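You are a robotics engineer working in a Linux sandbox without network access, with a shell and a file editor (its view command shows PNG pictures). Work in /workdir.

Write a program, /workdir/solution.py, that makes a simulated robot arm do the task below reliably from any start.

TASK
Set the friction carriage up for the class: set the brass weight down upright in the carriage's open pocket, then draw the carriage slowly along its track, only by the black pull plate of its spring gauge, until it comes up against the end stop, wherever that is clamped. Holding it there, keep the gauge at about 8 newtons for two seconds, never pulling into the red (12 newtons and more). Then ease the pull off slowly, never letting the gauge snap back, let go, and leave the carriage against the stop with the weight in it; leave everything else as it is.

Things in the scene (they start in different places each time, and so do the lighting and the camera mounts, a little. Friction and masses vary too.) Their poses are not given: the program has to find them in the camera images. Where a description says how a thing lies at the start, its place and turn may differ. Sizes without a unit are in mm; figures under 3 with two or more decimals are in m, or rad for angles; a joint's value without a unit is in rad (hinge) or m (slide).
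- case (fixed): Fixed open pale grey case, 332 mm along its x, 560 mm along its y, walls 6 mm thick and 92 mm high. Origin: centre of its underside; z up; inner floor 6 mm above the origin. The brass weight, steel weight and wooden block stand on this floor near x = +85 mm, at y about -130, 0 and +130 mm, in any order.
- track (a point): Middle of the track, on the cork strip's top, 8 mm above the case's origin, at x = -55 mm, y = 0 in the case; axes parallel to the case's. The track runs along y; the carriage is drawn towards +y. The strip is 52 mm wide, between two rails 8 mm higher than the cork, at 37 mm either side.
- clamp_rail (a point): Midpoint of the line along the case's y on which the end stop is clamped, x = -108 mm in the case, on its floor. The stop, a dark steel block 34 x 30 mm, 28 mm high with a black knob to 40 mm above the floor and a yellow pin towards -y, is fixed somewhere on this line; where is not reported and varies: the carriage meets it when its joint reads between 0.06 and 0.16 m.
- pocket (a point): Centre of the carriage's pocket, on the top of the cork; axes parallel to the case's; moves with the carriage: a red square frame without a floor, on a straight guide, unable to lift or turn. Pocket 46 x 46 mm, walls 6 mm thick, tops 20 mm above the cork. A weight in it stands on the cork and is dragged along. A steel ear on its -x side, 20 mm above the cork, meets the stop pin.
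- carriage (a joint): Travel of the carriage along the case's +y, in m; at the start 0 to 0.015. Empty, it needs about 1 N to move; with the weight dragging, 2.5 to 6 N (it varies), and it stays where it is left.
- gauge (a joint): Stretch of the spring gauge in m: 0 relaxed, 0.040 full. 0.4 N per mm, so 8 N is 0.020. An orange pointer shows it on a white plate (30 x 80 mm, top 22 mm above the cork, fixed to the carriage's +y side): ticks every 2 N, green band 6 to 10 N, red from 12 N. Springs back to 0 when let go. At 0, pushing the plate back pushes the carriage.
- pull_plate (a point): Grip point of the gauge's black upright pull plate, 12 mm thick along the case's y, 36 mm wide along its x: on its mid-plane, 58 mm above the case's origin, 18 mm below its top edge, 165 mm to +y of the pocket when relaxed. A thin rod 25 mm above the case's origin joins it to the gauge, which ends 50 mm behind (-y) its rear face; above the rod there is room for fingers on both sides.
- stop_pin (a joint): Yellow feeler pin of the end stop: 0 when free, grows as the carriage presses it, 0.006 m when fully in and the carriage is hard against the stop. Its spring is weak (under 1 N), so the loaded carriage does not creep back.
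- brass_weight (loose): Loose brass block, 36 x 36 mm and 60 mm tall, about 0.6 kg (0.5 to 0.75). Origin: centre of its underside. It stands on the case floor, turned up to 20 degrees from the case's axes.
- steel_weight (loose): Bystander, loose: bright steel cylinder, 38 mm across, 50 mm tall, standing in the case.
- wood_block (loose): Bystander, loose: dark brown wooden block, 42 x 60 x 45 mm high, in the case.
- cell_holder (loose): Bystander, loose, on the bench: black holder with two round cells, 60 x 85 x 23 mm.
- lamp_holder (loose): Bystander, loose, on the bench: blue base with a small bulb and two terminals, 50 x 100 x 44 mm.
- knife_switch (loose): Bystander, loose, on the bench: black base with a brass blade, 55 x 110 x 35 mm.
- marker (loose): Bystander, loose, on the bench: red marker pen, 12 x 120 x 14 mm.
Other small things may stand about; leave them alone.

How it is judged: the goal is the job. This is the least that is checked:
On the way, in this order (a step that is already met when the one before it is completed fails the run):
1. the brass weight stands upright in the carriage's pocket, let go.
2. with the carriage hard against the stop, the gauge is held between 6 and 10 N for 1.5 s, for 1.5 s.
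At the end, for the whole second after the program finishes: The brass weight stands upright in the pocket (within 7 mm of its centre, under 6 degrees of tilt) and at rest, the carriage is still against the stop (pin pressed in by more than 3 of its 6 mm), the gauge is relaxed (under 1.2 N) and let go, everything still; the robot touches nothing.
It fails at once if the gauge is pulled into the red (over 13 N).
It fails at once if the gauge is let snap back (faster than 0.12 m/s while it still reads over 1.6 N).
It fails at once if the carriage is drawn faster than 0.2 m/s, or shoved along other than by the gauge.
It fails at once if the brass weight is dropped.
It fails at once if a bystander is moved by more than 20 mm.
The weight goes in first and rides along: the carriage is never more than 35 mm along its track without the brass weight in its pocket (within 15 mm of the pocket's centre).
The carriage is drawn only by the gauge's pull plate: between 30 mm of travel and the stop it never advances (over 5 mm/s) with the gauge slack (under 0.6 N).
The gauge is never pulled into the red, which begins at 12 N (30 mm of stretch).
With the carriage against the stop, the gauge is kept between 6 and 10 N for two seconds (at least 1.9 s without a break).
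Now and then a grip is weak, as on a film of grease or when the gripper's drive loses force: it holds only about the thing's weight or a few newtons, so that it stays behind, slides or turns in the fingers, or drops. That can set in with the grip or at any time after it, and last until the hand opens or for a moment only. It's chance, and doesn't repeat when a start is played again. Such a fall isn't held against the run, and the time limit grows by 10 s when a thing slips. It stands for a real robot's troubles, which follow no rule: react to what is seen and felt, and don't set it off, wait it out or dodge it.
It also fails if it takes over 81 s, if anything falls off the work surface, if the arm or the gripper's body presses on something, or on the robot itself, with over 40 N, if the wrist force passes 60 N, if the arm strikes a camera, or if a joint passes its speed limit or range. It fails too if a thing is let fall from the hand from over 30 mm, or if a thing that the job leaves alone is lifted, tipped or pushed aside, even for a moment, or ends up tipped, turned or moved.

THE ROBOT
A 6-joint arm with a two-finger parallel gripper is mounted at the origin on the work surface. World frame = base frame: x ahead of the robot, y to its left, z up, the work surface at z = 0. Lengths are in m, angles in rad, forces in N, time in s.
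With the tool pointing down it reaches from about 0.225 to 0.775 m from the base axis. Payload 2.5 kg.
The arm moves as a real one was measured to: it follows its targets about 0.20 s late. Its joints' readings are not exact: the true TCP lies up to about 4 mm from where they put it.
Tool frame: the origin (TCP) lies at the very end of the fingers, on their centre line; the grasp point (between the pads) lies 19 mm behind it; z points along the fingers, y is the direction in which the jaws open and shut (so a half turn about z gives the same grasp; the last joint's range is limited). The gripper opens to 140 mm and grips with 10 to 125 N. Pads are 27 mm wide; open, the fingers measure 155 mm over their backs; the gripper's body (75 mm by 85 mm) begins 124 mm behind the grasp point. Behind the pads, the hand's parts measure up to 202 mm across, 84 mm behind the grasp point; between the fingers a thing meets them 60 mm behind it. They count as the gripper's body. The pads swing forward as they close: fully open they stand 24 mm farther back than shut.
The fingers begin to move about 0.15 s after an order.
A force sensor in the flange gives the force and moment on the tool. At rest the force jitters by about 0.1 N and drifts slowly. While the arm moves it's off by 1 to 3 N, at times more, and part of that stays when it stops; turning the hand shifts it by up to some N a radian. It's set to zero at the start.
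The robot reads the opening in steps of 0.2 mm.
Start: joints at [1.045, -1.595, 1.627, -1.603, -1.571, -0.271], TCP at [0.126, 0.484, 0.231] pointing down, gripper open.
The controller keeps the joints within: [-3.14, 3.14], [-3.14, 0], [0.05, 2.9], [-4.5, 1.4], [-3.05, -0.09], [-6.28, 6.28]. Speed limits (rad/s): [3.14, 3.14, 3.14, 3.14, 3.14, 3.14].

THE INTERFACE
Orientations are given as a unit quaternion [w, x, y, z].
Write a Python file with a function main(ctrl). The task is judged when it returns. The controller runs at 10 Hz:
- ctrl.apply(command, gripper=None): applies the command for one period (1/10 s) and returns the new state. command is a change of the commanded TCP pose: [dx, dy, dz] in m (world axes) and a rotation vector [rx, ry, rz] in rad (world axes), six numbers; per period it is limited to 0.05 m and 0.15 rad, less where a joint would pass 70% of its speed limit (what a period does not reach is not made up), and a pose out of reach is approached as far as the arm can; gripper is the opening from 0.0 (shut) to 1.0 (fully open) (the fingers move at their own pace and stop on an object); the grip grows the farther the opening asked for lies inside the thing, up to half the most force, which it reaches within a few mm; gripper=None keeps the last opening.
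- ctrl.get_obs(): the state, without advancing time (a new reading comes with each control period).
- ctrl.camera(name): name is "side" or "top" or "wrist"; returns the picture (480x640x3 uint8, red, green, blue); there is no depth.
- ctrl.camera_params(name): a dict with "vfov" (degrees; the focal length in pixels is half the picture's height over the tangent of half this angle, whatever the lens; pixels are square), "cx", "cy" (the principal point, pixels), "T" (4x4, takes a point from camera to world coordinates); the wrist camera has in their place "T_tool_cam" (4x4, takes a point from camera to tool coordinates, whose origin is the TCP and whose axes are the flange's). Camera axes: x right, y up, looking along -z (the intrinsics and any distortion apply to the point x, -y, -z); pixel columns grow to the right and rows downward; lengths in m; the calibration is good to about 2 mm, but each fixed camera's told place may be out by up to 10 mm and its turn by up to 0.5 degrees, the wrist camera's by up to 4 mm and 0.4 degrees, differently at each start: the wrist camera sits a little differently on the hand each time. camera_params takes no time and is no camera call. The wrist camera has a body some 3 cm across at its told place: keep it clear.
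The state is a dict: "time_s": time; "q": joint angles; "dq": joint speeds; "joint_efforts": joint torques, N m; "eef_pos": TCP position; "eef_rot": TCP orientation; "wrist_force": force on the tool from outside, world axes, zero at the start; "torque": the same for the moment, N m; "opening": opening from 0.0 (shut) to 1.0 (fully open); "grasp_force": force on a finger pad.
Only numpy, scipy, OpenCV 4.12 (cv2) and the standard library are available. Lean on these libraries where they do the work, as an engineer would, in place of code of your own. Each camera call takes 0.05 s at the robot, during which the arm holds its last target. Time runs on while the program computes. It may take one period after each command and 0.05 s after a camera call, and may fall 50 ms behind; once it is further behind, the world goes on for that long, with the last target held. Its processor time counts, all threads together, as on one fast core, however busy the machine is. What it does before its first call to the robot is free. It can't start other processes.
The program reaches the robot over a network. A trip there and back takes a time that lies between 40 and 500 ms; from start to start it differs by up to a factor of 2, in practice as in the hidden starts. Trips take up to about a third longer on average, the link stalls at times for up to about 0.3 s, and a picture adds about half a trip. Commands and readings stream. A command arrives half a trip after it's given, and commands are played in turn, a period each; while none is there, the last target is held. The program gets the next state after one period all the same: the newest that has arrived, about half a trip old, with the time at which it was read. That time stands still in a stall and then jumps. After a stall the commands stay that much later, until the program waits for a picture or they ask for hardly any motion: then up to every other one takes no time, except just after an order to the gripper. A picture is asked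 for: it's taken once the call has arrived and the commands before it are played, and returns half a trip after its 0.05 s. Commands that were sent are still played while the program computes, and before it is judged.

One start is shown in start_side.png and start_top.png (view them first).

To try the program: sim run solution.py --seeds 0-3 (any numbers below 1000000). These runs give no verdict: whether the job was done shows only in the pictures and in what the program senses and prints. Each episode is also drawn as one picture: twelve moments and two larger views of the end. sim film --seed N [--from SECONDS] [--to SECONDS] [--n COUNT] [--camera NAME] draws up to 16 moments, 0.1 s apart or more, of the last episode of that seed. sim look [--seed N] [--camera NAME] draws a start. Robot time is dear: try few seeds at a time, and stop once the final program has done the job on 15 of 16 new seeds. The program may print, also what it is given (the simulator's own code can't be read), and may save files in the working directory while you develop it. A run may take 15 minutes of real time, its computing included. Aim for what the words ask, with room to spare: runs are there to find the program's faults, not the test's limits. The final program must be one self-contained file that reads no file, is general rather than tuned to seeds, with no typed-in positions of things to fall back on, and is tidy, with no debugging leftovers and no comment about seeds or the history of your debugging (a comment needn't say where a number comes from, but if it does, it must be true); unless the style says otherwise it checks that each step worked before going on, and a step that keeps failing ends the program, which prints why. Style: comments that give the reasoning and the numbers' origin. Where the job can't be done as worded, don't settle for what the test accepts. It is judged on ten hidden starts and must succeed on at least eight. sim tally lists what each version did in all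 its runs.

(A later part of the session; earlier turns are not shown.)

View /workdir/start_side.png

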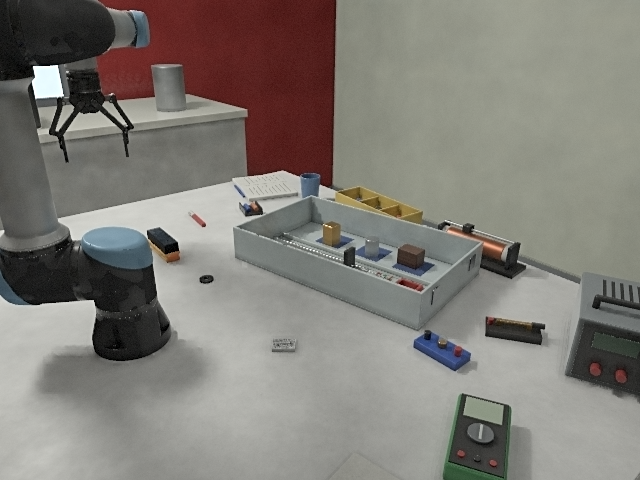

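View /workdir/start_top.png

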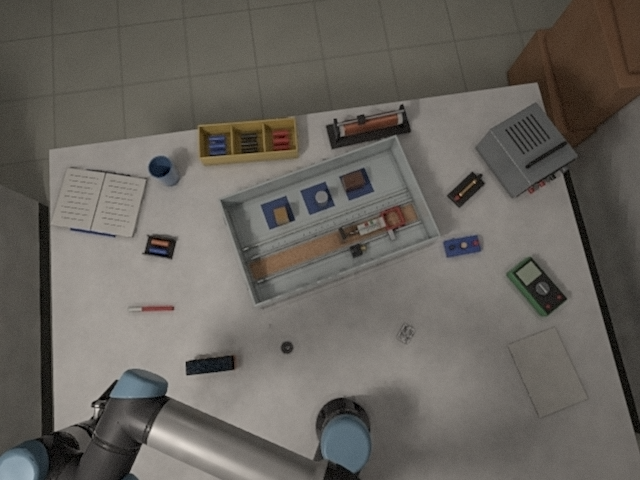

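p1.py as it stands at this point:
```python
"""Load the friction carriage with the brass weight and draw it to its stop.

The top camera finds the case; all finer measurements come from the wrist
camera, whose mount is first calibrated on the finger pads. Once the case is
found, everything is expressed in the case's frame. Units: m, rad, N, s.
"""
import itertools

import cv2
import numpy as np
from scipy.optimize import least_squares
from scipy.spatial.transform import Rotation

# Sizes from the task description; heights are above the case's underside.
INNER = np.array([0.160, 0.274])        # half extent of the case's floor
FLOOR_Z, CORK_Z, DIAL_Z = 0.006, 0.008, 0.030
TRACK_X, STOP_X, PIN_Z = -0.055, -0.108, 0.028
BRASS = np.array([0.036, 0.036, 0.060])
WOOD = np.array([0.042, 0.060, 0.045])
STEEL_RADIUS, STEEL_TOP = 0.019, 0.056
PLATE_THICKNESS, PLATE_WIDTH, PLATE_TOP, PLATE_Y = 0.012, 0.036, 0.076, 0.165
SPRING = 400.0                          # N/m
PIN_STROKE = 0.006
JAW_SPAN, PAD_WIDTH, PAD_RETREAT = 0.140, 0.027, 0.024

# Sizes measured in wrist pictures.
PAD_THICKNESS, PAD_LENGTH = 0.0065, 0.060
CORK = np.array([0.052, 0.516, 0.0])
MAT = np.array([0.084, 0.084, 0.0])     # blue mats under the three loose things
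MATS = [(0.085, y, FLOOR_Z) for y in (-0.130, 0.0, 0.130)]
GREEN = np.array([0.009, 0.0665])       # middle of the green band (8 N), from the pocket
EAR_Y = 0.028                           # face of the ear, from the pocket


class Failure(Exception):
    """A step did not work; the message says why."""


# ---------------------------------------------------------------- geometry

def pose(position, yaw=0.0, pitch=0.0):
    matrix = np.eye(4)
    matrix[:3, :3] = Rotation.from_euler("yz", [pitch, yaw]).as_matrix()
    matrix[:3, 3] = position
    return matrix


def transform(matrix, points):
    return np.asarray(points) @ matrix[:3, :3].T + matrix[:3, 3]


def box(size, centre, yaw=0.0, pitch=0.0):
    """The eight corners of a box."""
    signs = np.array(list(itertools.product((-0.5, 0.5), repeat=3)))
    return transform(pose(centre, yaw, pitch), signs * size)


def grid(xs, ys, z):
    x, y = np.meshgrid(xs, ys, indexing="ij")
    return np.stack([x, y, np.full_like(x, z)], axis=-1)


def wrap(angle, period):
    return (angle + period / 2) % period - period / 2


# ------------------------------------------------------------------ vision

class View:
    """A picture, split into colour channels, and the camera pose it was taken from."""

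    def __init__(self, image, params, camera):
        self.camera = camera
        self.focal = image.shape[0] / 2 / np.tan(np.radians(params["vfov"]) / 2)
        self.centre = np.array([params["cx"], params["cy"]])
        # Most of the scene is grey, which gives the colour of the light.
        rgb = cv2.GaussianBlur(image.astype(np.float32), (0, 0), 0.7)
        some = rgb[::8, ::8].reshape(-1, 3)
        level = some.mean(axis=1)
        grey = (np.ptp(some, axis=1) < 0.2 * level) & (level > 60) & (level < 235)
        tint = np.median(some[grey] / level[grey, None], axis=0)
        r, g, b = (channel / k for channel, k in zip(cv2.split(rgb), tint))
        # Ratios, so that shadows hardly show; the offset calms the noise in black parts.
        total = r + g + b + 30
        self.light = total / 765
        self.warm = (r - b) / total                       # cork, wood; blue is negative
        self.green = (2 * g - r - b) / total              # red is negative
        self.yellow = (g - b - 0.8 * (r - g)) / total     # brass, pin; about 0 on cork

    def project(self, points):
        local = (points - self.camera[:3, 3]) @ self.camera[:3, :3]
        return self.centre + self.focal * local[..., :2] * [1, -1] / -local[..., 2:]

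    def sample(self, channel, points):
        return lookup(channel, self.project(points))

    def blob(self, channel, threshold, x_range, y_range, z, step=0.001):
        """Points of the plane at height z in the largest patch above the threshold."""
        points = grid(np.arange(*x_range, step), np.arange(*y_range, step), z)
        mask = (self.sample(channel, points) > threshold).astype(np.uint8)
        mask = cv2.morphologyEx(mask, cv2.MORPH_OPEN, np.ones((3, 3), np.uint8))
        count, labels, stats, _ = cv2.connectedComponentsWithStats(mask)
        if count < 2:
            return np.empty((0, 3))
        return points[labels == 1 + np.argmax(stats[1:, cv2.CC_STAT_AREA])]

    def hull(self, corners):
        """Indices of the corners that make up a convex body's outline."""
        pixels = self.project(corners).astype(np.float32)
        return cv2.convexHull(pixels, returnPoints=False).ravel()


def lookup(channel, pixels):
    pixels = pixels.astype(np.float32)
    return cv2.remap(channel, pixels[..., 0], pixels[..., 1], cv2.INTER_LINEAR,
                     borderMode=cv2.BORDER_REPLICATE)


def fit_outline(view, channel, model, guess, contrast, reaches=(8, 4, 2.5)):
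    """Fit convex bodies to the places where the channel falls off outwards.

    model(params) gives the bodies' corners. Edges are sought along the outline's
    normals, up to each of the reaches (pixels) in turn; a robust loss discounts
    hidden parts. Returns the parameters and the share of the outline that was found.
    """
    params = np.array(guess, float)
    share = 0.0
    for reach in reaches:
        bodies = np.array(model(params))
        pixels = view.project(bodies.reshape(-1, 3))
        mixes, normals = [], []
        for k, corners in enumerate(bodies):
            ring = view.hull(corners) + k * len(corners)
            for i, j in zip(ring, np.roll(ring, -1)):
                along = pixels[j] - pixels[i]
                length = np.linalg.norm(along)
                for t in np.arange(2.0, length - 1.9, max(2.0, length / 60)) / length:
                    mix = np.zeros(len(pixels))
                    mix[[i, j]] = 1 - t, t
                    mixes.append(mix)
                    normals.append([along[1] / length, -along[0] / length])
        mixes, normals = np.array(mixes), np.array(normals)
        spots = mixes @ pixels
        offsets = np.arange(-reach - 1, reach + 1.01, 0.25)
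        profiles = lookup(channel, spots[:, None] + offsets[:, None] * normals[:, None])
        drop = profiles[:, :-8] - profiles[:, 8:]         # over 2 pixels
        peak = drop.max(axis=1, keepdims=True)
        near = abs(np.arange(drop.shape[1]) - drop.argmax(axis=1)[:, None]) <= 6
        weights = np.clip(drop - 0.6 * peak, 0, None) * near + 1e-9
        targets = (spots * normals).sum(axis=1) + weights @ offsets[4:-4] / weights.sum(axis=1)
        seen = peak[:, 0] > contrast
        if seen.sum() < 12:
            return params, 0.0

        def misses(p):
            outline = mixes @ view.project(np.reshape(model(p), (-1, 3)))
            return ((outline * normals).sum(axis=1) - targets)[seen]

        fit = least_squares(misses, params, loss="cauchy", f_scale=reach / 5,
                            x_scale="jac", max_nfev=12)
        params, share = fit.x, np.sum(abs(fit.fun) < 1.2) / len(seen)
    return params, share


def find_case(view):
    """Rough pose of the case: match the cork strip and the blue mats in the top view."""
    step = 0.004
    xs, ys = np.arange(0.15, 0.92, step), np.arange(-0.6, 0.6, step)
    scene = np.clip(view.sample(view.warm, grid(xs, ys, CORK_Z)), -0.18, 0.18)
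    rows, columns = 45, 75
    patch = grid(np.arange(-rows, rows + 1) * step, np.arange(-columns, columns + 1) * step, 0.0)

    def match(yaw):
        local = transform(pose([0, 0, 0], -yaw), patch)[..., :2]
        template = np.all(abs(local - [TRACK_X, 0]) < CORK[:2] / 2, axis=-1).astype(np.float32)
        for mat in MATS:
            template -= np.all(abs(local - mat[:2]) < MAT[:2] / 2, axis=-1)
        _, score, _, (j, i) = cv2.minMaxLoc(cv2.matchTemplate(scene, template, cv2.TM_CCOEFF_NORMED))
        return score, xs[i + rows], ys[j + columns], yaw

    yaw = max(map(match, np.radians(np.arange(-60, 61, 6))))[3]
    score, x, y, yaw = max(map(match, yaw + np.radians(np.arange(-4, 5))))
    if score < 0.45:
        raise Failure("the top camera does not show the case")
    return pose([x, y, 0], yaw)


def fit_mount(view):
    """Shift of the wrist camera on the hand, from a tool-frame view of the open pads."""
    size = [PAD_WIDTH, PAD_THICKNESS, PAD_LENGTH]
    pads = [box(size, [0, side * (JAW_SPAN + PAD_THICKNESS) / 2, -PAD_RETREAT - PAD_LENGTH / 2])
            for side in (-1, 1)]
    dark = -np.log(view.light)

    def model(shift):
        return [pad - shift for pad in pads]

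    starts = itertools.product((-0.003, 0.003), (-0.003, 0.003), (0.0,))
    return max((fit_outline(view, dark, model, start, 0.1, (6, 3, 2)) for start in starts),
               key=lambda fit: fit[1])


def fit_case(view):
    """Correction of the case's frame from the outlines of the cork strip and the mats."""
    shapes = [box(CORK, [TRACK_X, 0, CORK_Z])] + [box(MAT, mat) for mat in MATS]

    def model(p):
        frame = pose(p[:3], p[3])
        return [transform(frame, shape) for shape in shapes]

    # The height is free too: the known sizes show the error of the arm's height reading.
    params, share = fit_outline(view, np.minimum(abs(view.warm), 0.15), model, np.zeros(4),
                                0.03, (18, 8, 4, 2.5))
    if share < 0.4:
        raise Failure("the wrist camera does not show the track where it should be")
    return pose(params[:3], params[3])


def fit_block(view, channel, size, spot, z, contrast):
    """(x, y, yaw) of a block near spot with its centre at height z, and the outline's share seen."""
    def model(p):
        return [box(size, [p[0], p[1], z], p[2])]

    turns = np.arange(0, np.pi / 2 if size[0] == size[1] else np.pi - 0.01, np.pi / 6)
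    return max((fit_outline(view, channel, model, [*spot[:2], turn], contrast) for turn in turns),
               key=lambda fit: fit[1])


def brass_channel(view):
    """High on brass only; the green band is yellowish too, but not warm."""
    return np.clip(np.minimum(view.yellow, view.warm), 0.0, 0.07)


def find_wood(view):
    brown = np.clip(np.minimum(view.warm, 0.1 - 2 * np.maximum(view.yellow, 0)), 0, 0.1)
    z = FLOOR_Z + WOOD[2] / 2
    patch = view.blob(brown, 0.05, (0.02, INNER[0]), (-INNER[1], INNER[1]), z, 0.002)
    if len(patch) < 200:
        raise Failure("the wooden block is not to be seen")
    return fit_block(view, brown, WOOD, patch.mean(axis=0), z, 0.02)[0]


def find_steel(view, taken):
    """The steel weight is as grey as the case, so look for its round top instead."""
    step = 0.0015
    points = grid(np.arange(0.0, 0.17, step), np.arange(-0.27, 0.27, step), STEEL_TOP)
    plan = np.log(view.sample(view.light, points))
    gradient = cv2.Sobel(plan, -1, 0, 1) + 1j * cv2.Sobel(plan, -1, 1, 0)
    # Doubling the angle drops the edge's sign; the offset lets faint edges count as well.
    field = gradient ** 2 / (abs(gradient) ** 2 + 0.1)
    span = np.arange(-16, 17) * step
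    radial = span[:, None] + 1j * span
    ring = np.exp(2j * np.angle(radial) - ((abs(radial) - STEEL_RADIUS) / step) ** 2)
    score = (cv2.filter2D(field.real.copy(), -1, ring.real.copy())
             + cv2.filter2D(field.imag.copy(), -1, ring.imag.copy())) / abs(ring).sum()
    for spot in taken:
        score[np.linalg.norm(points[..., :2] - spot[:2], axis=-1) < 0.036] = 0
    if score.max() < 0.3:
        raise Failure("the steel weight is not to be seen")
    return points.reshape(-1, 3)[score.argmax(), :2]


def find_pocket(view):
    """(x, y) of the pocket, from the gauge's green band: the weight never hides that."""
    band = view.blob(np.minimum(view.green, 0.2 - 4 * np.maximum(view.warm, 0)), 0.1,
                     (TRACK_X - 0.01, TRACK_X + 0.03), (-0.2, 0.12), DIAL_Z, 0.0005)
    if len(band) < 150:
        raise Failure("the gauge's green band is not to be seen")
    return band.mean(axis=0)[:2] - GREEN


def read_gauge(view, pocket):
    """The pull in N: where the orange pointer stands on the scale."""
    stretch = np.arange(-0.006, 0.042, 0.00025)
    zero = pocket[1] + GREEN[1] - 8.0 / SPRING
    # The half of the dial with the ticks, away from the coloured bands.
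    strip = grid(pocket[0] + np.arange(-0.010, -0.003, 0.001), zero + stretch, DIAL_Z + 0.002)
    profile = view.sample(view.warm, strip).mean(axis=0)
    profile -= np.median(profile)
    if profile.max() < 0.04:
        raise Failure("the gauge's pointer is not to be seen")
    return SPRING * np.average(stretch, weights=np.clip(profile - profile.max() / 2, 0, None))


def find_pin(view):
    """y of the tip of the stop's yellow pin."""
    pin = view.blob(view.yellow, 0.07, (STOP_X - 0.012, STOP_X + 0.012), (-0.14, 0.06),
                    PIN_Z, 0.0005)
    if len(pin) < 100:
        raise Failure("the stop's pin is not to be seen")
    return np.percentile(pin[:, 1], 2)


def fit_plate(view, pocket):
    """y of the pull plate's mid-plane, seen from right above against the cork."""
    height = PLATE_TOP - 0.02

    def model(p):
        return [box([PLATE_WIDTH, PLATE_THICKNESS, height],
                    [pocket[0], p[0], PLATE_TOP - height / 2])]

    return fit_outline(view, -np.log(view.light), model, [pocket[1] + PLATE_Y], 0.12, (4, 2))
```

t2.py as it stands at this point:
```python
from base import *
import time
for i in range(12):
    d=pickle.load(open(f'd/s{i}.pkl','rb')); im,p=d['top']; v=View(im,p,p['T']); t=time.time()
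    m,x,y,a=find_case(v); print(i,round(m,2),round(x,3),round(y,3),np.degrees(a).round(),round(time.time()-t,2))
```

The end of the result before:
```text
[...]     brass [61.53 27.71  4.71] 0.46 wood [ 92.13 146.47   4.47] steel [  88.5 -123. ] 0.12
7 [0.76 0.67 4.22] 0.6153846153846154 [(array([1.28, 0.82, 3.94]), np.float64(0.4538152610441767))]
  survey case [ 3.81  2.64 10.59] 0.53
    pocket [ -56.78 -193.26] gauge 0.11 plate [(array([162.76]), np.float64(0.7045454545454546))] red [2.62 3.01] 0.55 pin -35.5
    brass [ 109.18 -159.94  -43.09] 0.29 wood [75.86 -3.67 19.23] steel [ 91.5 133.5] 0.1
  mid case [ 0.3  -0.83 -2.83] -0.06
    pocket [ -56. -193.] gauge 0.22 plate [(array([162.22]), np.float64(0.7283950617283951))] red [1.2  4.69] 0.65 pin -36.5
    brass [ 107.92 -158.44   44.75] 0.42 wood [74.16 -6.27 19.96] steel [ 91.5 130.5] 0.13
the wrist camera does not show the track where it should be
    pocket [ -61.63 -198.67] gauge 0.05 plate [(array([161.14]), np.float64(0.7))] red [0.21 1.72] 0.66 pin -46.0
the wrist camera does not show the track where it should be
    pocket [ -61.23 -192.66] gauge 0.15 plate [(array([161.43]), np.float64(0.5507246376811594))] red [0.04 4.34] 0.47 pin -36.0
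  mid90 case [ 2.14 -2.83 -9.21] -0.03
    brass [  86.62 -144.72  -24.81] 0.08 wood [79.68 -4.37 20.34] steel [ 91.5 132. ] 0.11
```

```bash
cd /workdir; cat > t6.py <<'E'
from p1 import *
import pickle,time
np.set_printoptions(precision=2,suppress=True,linewidth=200)
def draw(v,im,bodies,k=4):
    im=cv2.resize(im,None,fx=k,fy=k,interpolation=cv2.INTER_CUBIC)
    for b in bodies:
        px=(v.project(b)[v.hull(b)]+.5)*k-.5
        cv2.polylines(im,[(px*16).astype('i4')],True,(0,255,0),1,cv2.LINE_AA,4)
    return im
def TT(o):
    T=np.eye(4); T[:3,:3]=Rotation.from_quat(o['eef_rot'],scalar_first=True).as_matrix(); T[:3,3]=o['eef_pos']; return T
if __name__=='__main__':
  out=[]
  for s in (0,4,7):
    d=pickle.load(open(f'd/e{s}.pkl','rb')); p=d['p']; x,y,a=d['case']; case=pose([x,y,0],a)
    im=d['shots'][0][1]; v=View(im,p,p['T_tool_cam']); sh=fit_mount(v)
    size = [PAD_WIDTH, PAD_THICKNESS, PAD_LENGTH]
    pads = [box(size, [0, side * (JAW_SPAN + PAD_THICKNESS) / 2, -PAD_RETREAT - PAD_LENGTH / 2])-sh[0] for side in (-1, 1)]
    out.append(draw(v,im,pads)[1000:1550,400:2200])
    M=pose(sh[0])@p['T_tool_cam']
    for k in (3,4):
        n,im,o,_,_=d['shots'][k]
        v=View(im,p,np.linalg.inv(case)@TT(o)@M)
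        def model(q):
            F=pose([q[0],q[1],0],q[2]); sh=[box([q[3],q[4],0],[TRACK_X,0,CORK_Z])]+[box([q[5],q[6],0],[q[7],q[9]+q[8]*j,.006]) for j in (-1,0,1)]
            return [transform(F,b) for b in sh]
        q,r=fit_outline(v,np.minimum(abs(v.warm),.15),model,[0,0,0,.052,.52,.084,.084,.085,.13,0],.03,(18,8,4,2.5,2.5)); print(s,k,q*1e3,r)
  cv2.imwrite('m.png',np.vstack(out)[...,::-1])
E
python3 t6.py
```

View /workdir/m.png

```text
0 3 [  0.   0.   0.  52. 520.  84.  84.  85. 130.   0.] 0.16279069767441862
0 4 [  0.   0.   0.  52. 520.  84.  84.  85. 130.   0.] 0.12158054711246201
4 3 [  5.65   7.    -0.79  50.42 515.69  85.38  79.74  88.02 128.76   6.5 ] 0.10176125244618395
4 4 [ 6.81e+00  4.56e+00  5.76e+00 -1.08e+09  1.04e+18  8.40e+01  8.30e+01  9.18e+01  1.30e+02  4.04e+00] 0.6659663865546218
7 3 [  0.   0.   0.  52. 520.  84.  84.  85. 130.   0.] 0.09732824427480916
7 4 [  0.   0.   0.  52. 520.  84.  84.  85. 130.   0.] 0.20926756352765322
```

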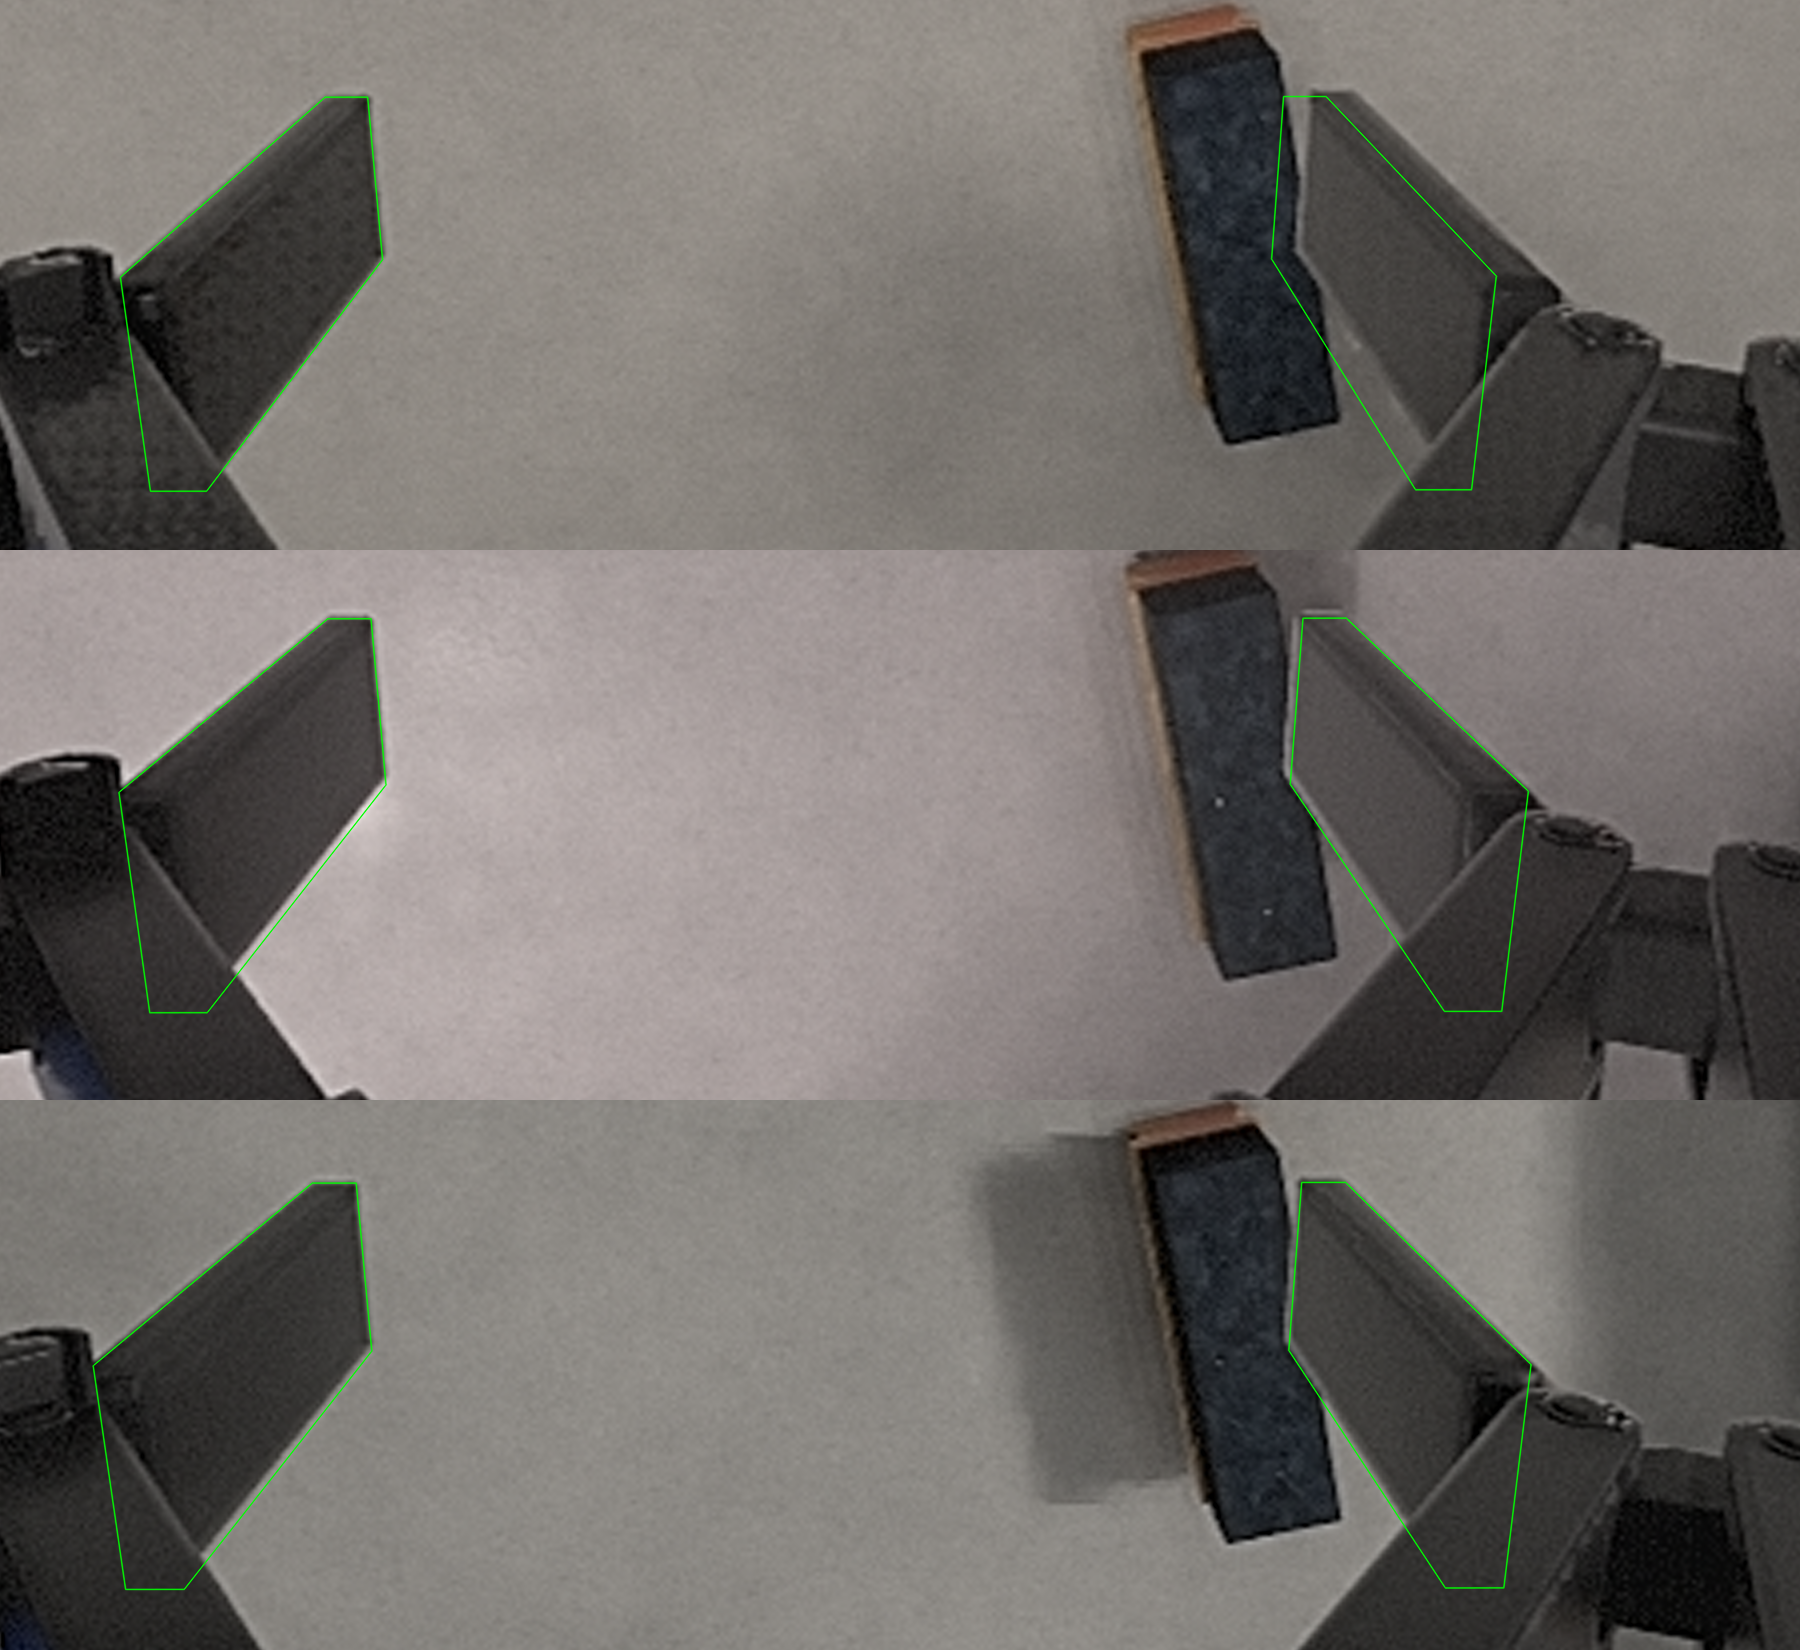

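```bash
cd /workdir; python3 - <<'E'
s=open('p1.py').read()
s=s.replace('''        def misses(p):
            outline = mixes @ view.project(np.reshape(model(p), (-1, 3)))
            return ((outline * normals).sum(axis=1) - targets)[seen]

        fit = least_squares(misses, params, loss="cauchy", f_scale=reach / 5,
                            x_scale="jac", max_nfev=12)
        params, share = fit.x, np.sum(abs(fit.fun) < 1.2) / len(seen)
''','''        def misses(change):
            outline = mixes @ view.project(np.reshape(model(params + change), (-1, 3)))
            return ((outline * normals).sum(axis=1) - targets)[seen]

        # The changes are small, so the misses are linear in them; that saves much time.
        base = misses(0.0)
        slope = np.transpose([(misses(e * 1e-5) - base) / 1e-5 for e in np.eye(len(params))])
        fit = least_squares(lambda change: base + slope @ change, np.zeros(len(params)),
                            lambda _: slope.copy(), loss="cauchy", f_scale=reach / 4,
                            x_scale=0.1, ftol=1e-4)
        params, share = params + fit.x, np.sum(abs(fit.fun) < 1.0) / len(seen)
''')
s=s.replace('''    def model(shift):
        return [pad - shift for pad in pads]

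    starts = itertools.product((-0.003, 0.003), (-0.003, 0.003), (0.0,))
''','''    def model(p):
        return [transform(pose(p[:3], p[3]), pad) for pad in pads]

    starts = itertools.product((-0.003, 0.003), (0.0,), (-0.005, 0.0, 0.005), (0.0,))
''')
open('p1.py','w').write(s)
E
cat > t7.py <<'E'
from t6 import *
size = [PAD_WIDTH, PAD_THICKNESS, PAD_LENGTH]
pads = [box(size, [0, side * (JAW_SPAN + PAD_THICKNESS) / 2, -PAD_RETREAT - PAD_LENGTH / 2]) for side in (-1, 1)]
S=[];out=[]
for i in range(12):
    d=pickle.load(open(f'd/s{i}.pkl','rb')); im,p=d['wrist']; t=time.time()
    v=View(im,p,p['T_tool_cam']); s,sh=fit_mount(v); S.append(s)
    print(i,s*1e3,round(sh,2),round(time.time()-t,2))
    o=draw(v,im,[transform(pose(s[:3],s[3]),b) for b in pads])[1000:1500]; out.append(np.hstack([o[:,480:830],o[:,1650:2000]]))
cv2.imwrite('m.png',np.vstack([np.hstack(out[i:i+3]) for i in (0,3,6,9)])[...,::-1])
print(np.mean(S,0)*1e3,np.std(S,0)*1e3)
for s in (0,4,7):
    d=pickle.load(open(f'd/e{s}.pkl','rb')); p=d['p']; x,y,a=d['case']; case=pose([x,y,0],a)
    for k in (3,0):
        sh,r=fit_mount(View(d['shots'][k][1],p,p['T_tool_cam'])); print(s,k,sh*1e3,r)
    M=np.linalg.inv(pose(sh[:3],sh[3]))@p['T_tool_cam']
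    for k in (3,4):
        n,im,o,_,_=d['shots'][k]
        v=View(im,p,np.linalg.inv(case)@TT(o)@M)
        def model(q):
            F=pose([q[0],q[1],0],q[2]); sh=[box([q[3],q[4],0],[TRACK_X,0,CORK_Z])]+[box([q[5],q[6],0],[q[7],q[9]+q[8]*j,.006]) for j in (-1,0,1)]
            return [transform(F,b) for b in sh]
        q,r=fit_outline(v,np.minimum(abs(v.warm),.15),model,[0,0,0,.052,.52,.084,.084,.085,.13,0],.03,(18,8,4,2.5,2.5)); print(s,k,q*1e3,r)
E
python3 t7.py
```

View /workdir/m.png

```text
0 [-2.65  1.03 -4.49 -3.45] 0.47 0.1
1 [-2.07 -2.29 -4.52  0.88] 0.48 0.1
2 [-3.35  1.16 -3.22  9.07] 0.47 0.08
3 [-0.32  0.13 -5.45  0.48] 0.46 0.12
4 [ 0.29  0.45 -0.86  1.44] 0.46 0.12
5 [ 2.09  1.4  -2.42  9.1 ] 0.51 0.12
6 [-0.7   1.45 -6.74  0.36] 0.48 0.12
7 [-0.75 -0.58 -4.78  1.71] 0.46 0.1
8 [-1.45 -0.71 -4.84  9.29] 0.47 0.09
9 [-0.32  1.88 -3.93  0.7 ] 0.44 0.1
10 [-2.68 -2.24 -2.02 -0.34] 0.47 0.1
11 [-3.52  2.1  -2.63 12.35] 0.46 0.1
[-1.29  0.32 -3.83  3.47] [1.58 1.43 1.58 4.82]
0 3 [-2.55  0.8  -4.3  -6.83] 0.44223107569721115
0 0 [-2.63  1.03 -4.55 -3.52] 0.47808764940239046
0 3 [ -5.2    1.58  16.34  50.89 528.57  83.74  83.26  90.29 130.36   0.17] 0.9036608863198459
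0 4 [ -5.44   1.56  16.12  51.55 528.36  84.22  83.87  90.03 130.46   0.21] 0.8893871449925261
4 3 [ 0.27  0.3  -0.61 -1.17] 0.4083333333333333
4 0 [ 0.3   0.47 -0.88  1.44] 0.4625
4 3 [  8.92   8.46  15.76  51.26 527.93  83.95  83.38  90.46 130.15  -0.24] 0.8401559454191033
4 4 [  8.5    8.03  15.55  52.04 527.46  84.32  83.91  90.26 130.17  -0.41] 0.7808219178082192
7 3 [ 0.25  0.68  0.33 25.46] 0.39330543933054396
7 0 [-0.75 -0.6  -4.71  1.38] 0.464
7 3 [  2.06   2.35   9.4   51.05 528.23  84.05  83.44  90.36 130.29  -0.83] 0.859344894026975
7 4 [  1.71   1.56   9.36  51.8  527.54  84.39  83.94  89.99 130.28  -1.17] 0.8712574850299402
```

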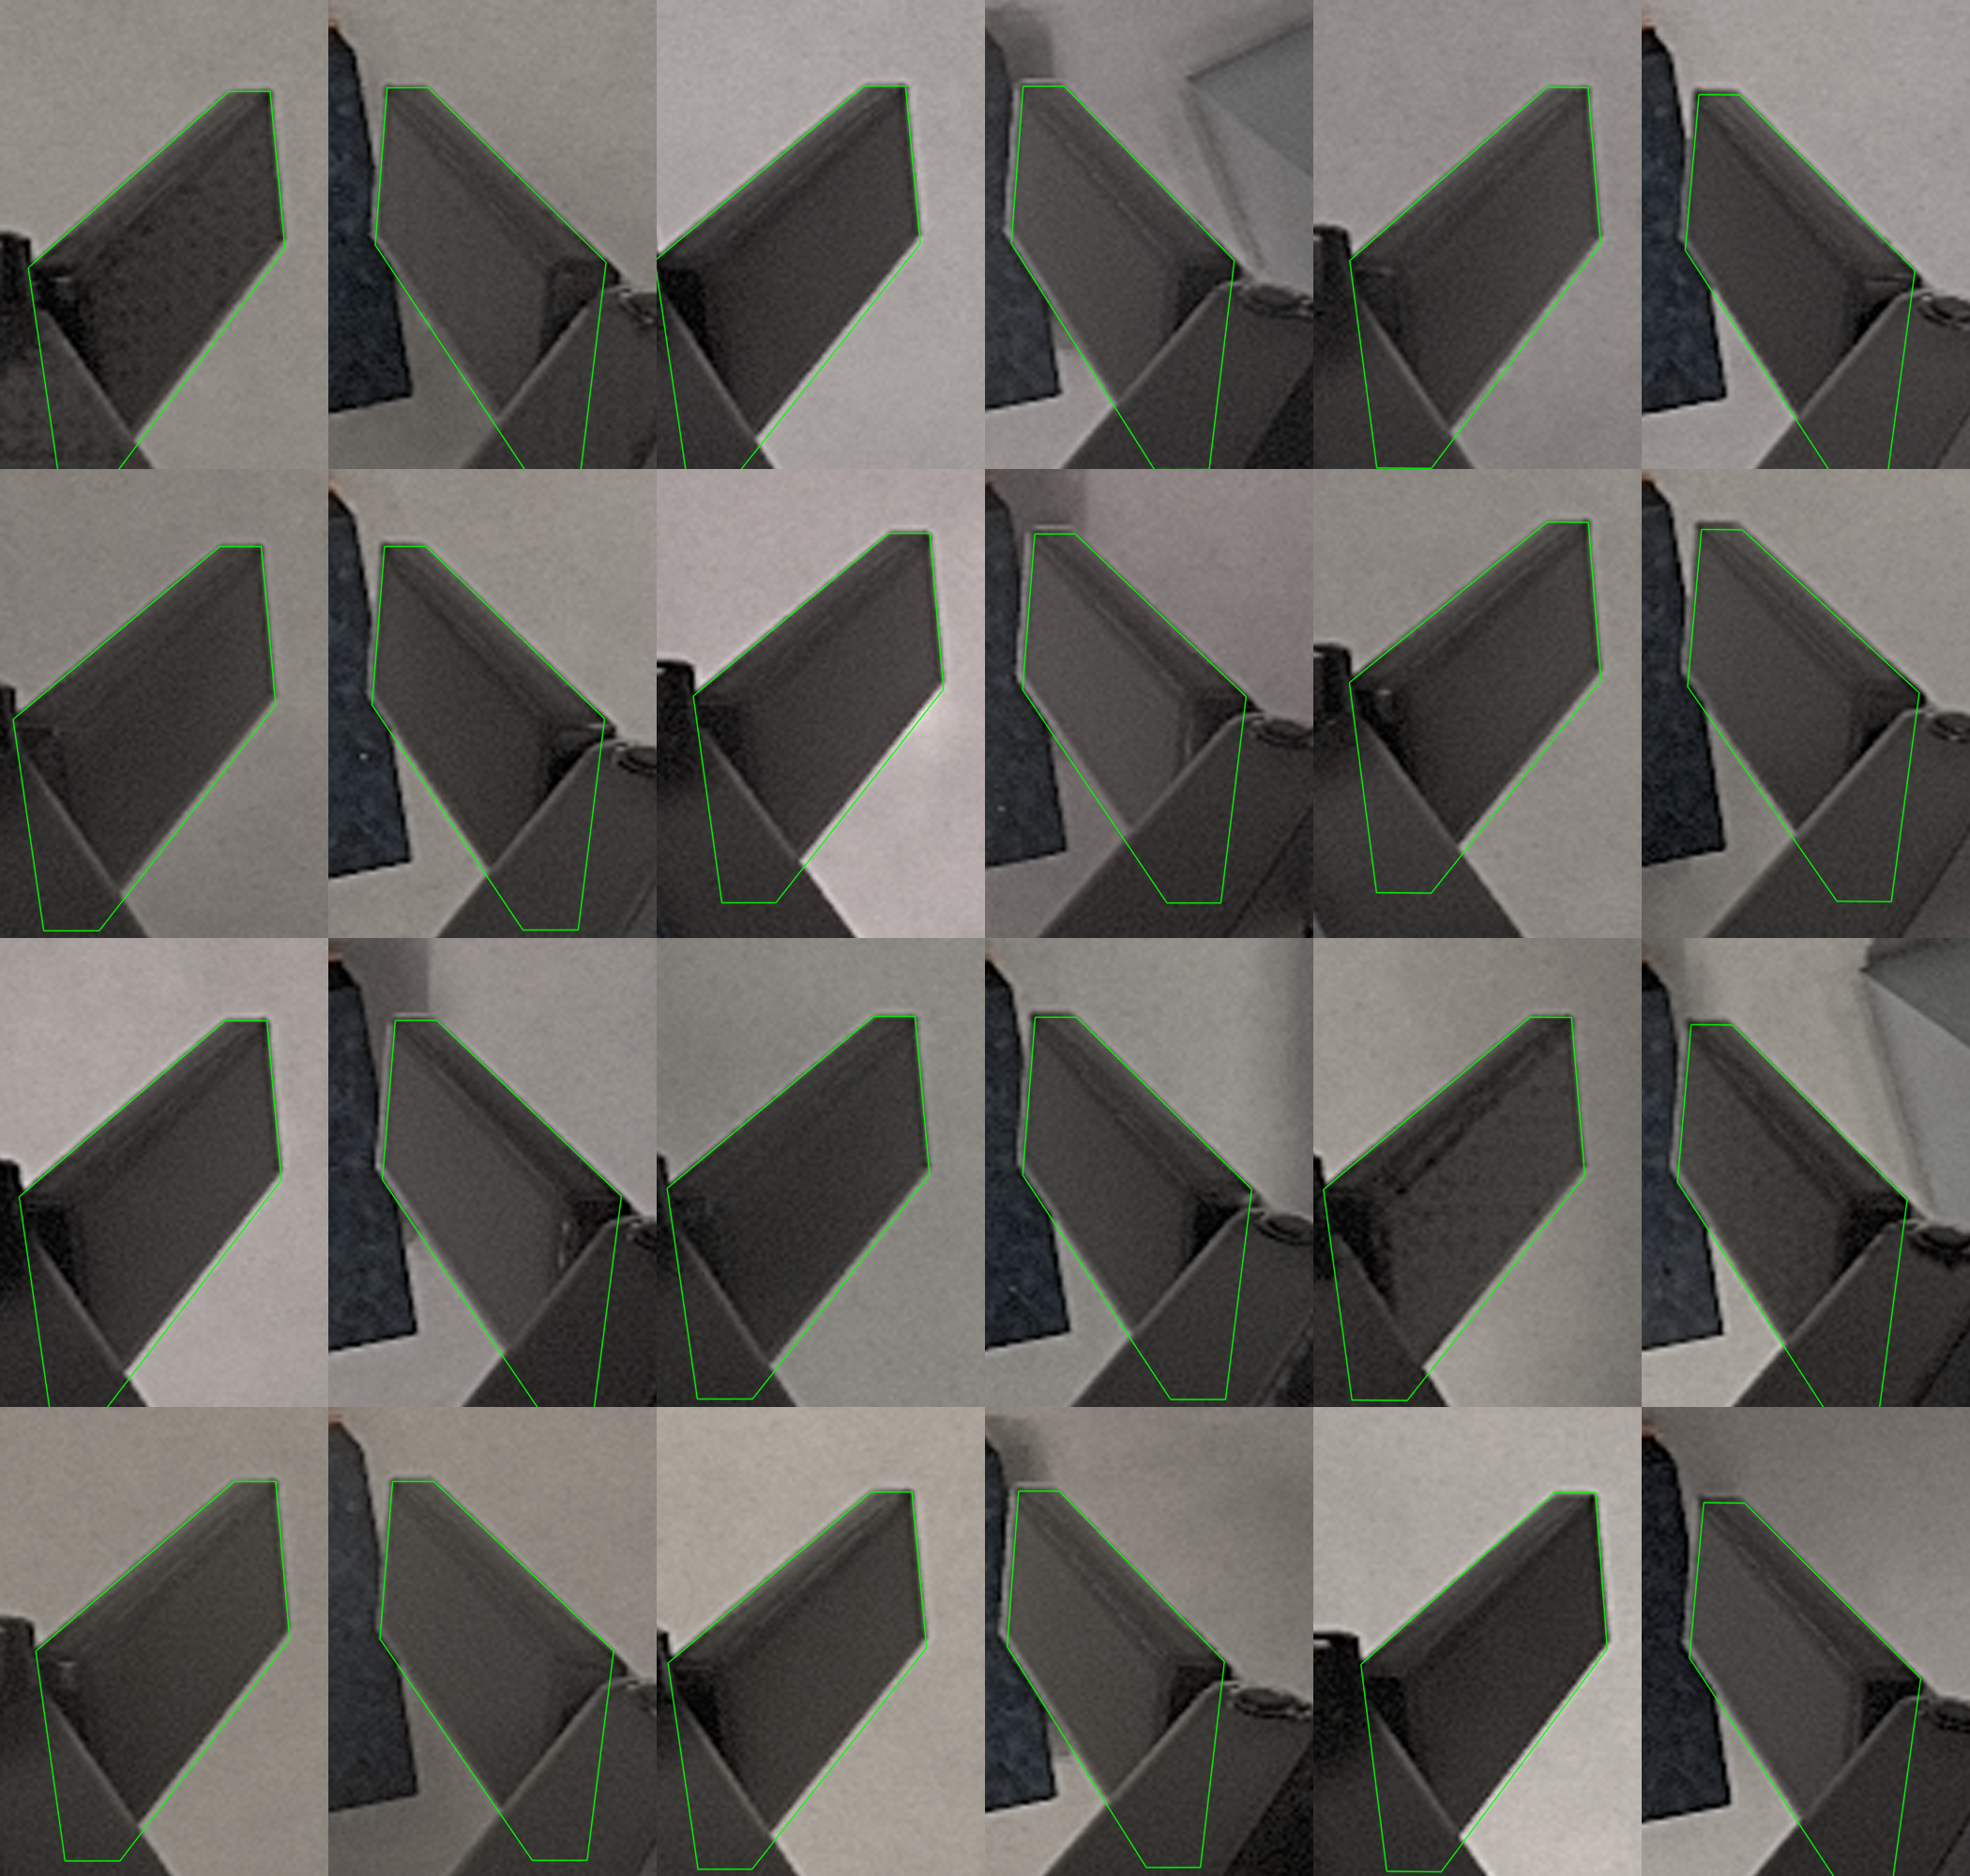

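```bash
cd /workdir; cat > t8.py <<'E'
from t6 import *
def pads(th,tilt,w):
    o=[]
    for side in (-1,1):
        b=box([w,th,.055],[0,side*(.14+th)/2,-.024-.0275]); b[:,1]+=side*tilt*(-.024-b[:,2]); o.append(b)
    return o
G=[]
for i in range(12):
    d=pickle.load(open(f'd/s{i}.pkl','rb')); im,p=d['wrist']
    v=View(im,p,p['T_tool_cam']); s,sh=fit_mount(v)
    q,r=fit_outline(v,-v.light,lambda q:[transform(pose(q[:3],q[3]),b) for b in pads(*q[4:])],[*s,.0065,0,.027],.04,(3,2,2)); G.append(q); print(q*1e3,r)
g=np.median(G,0); print(g*1e3)
for i in range(12):
    d=pickle.load(open(f'd/s{i}.pkl','rb')); im,p=d['wrist']
    v=View(im,p,p['T_tool_cam']); s,sh=fit_mount(v)
    q,r=fit_outline(v,-v.light,lambda q:[transform(pose(q[:3],q[3]),b) for b in pads(*g[4:])],s,.04,(3,2,2)); print(q*1e3,r)
E
python3 t8.py
```

```text
[-1.62  1.13 -4.58 -4.02  6.22 -3.54 25.54] 0.7244444444444444
[-1.23 -2.26 -4.36  1.52  6.41 -1.84 25.61] 0.6872246696035242
[-2.71  1.18 -3.07 10.19  6.66 -2.1  25.55] 0.6771300448430493
[ 0.45  0.12 -5.26  0.67  6.42 -1.59 25.79] 0.7105263157894737
[ 1.27  0.53 -0.78 -0.25  6.15  1.88 25.68] 0.695852534562212
[ 3.16  1.09 -1.44  3.44  6.36 -2.18 25.7 ] 0.6666666666666666
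[ 0.06  1.48 -6.52  1.09  6.43 -1.1  25.79] 0.7
[-0.08 -0.53 -4.79  2.23  6.29  2.7  25.94] 0.6933333333333334
[-0.55 -0.75 -4.71  8.69  6.09 -0.04 26.01] 0.6991150442477876
[ 0.51  1.81 -3.56  0.95  6.57 -6.47 25.64] 0.6666666666666666
[-1.69 -2.23 -1.86  0.48  6.24 -4.08 25.66] 0.684931506849315
[-2.95  2.14 -2.23 11.7   6.54  0.64 25.72] 0.6891891891891891
[-0.32  0.81 -3.96  1.3   6.38 -1.72 25.69]
[-1.81  1.09 -4.5  -3.94] 0.706140350877193
[-1.24 -2.26 -4.36  1.69] 0.6842105263157895
[-2.56  1.16 -3.06  9.28] 0.6787330316742082
[ 0.5   0.13 -5.28  0.54] 0.7105263157894737
[ 1.21  0.51 -0.74  0.37] 0.6805555555555556
[ 3.13  1.09 -1.45  3.46] 0.6651376146788991
[ 0.13  1.49 -6.56  0.94] 0.6956521739130435
[ 0.06 -0.55 -4.68  1.52] 0.6916299559471366
[-0.61 -0.74 -4.66  8.98] 0.6929824561403509
[ 0.46  1.81 -3.56  0.63] 0.6711111111111111
[-1.87 -2.23 -1.8   1.05] 0.6757990867579908
[-2.76  2.15 -2.28 11.3 ] 0.7
```

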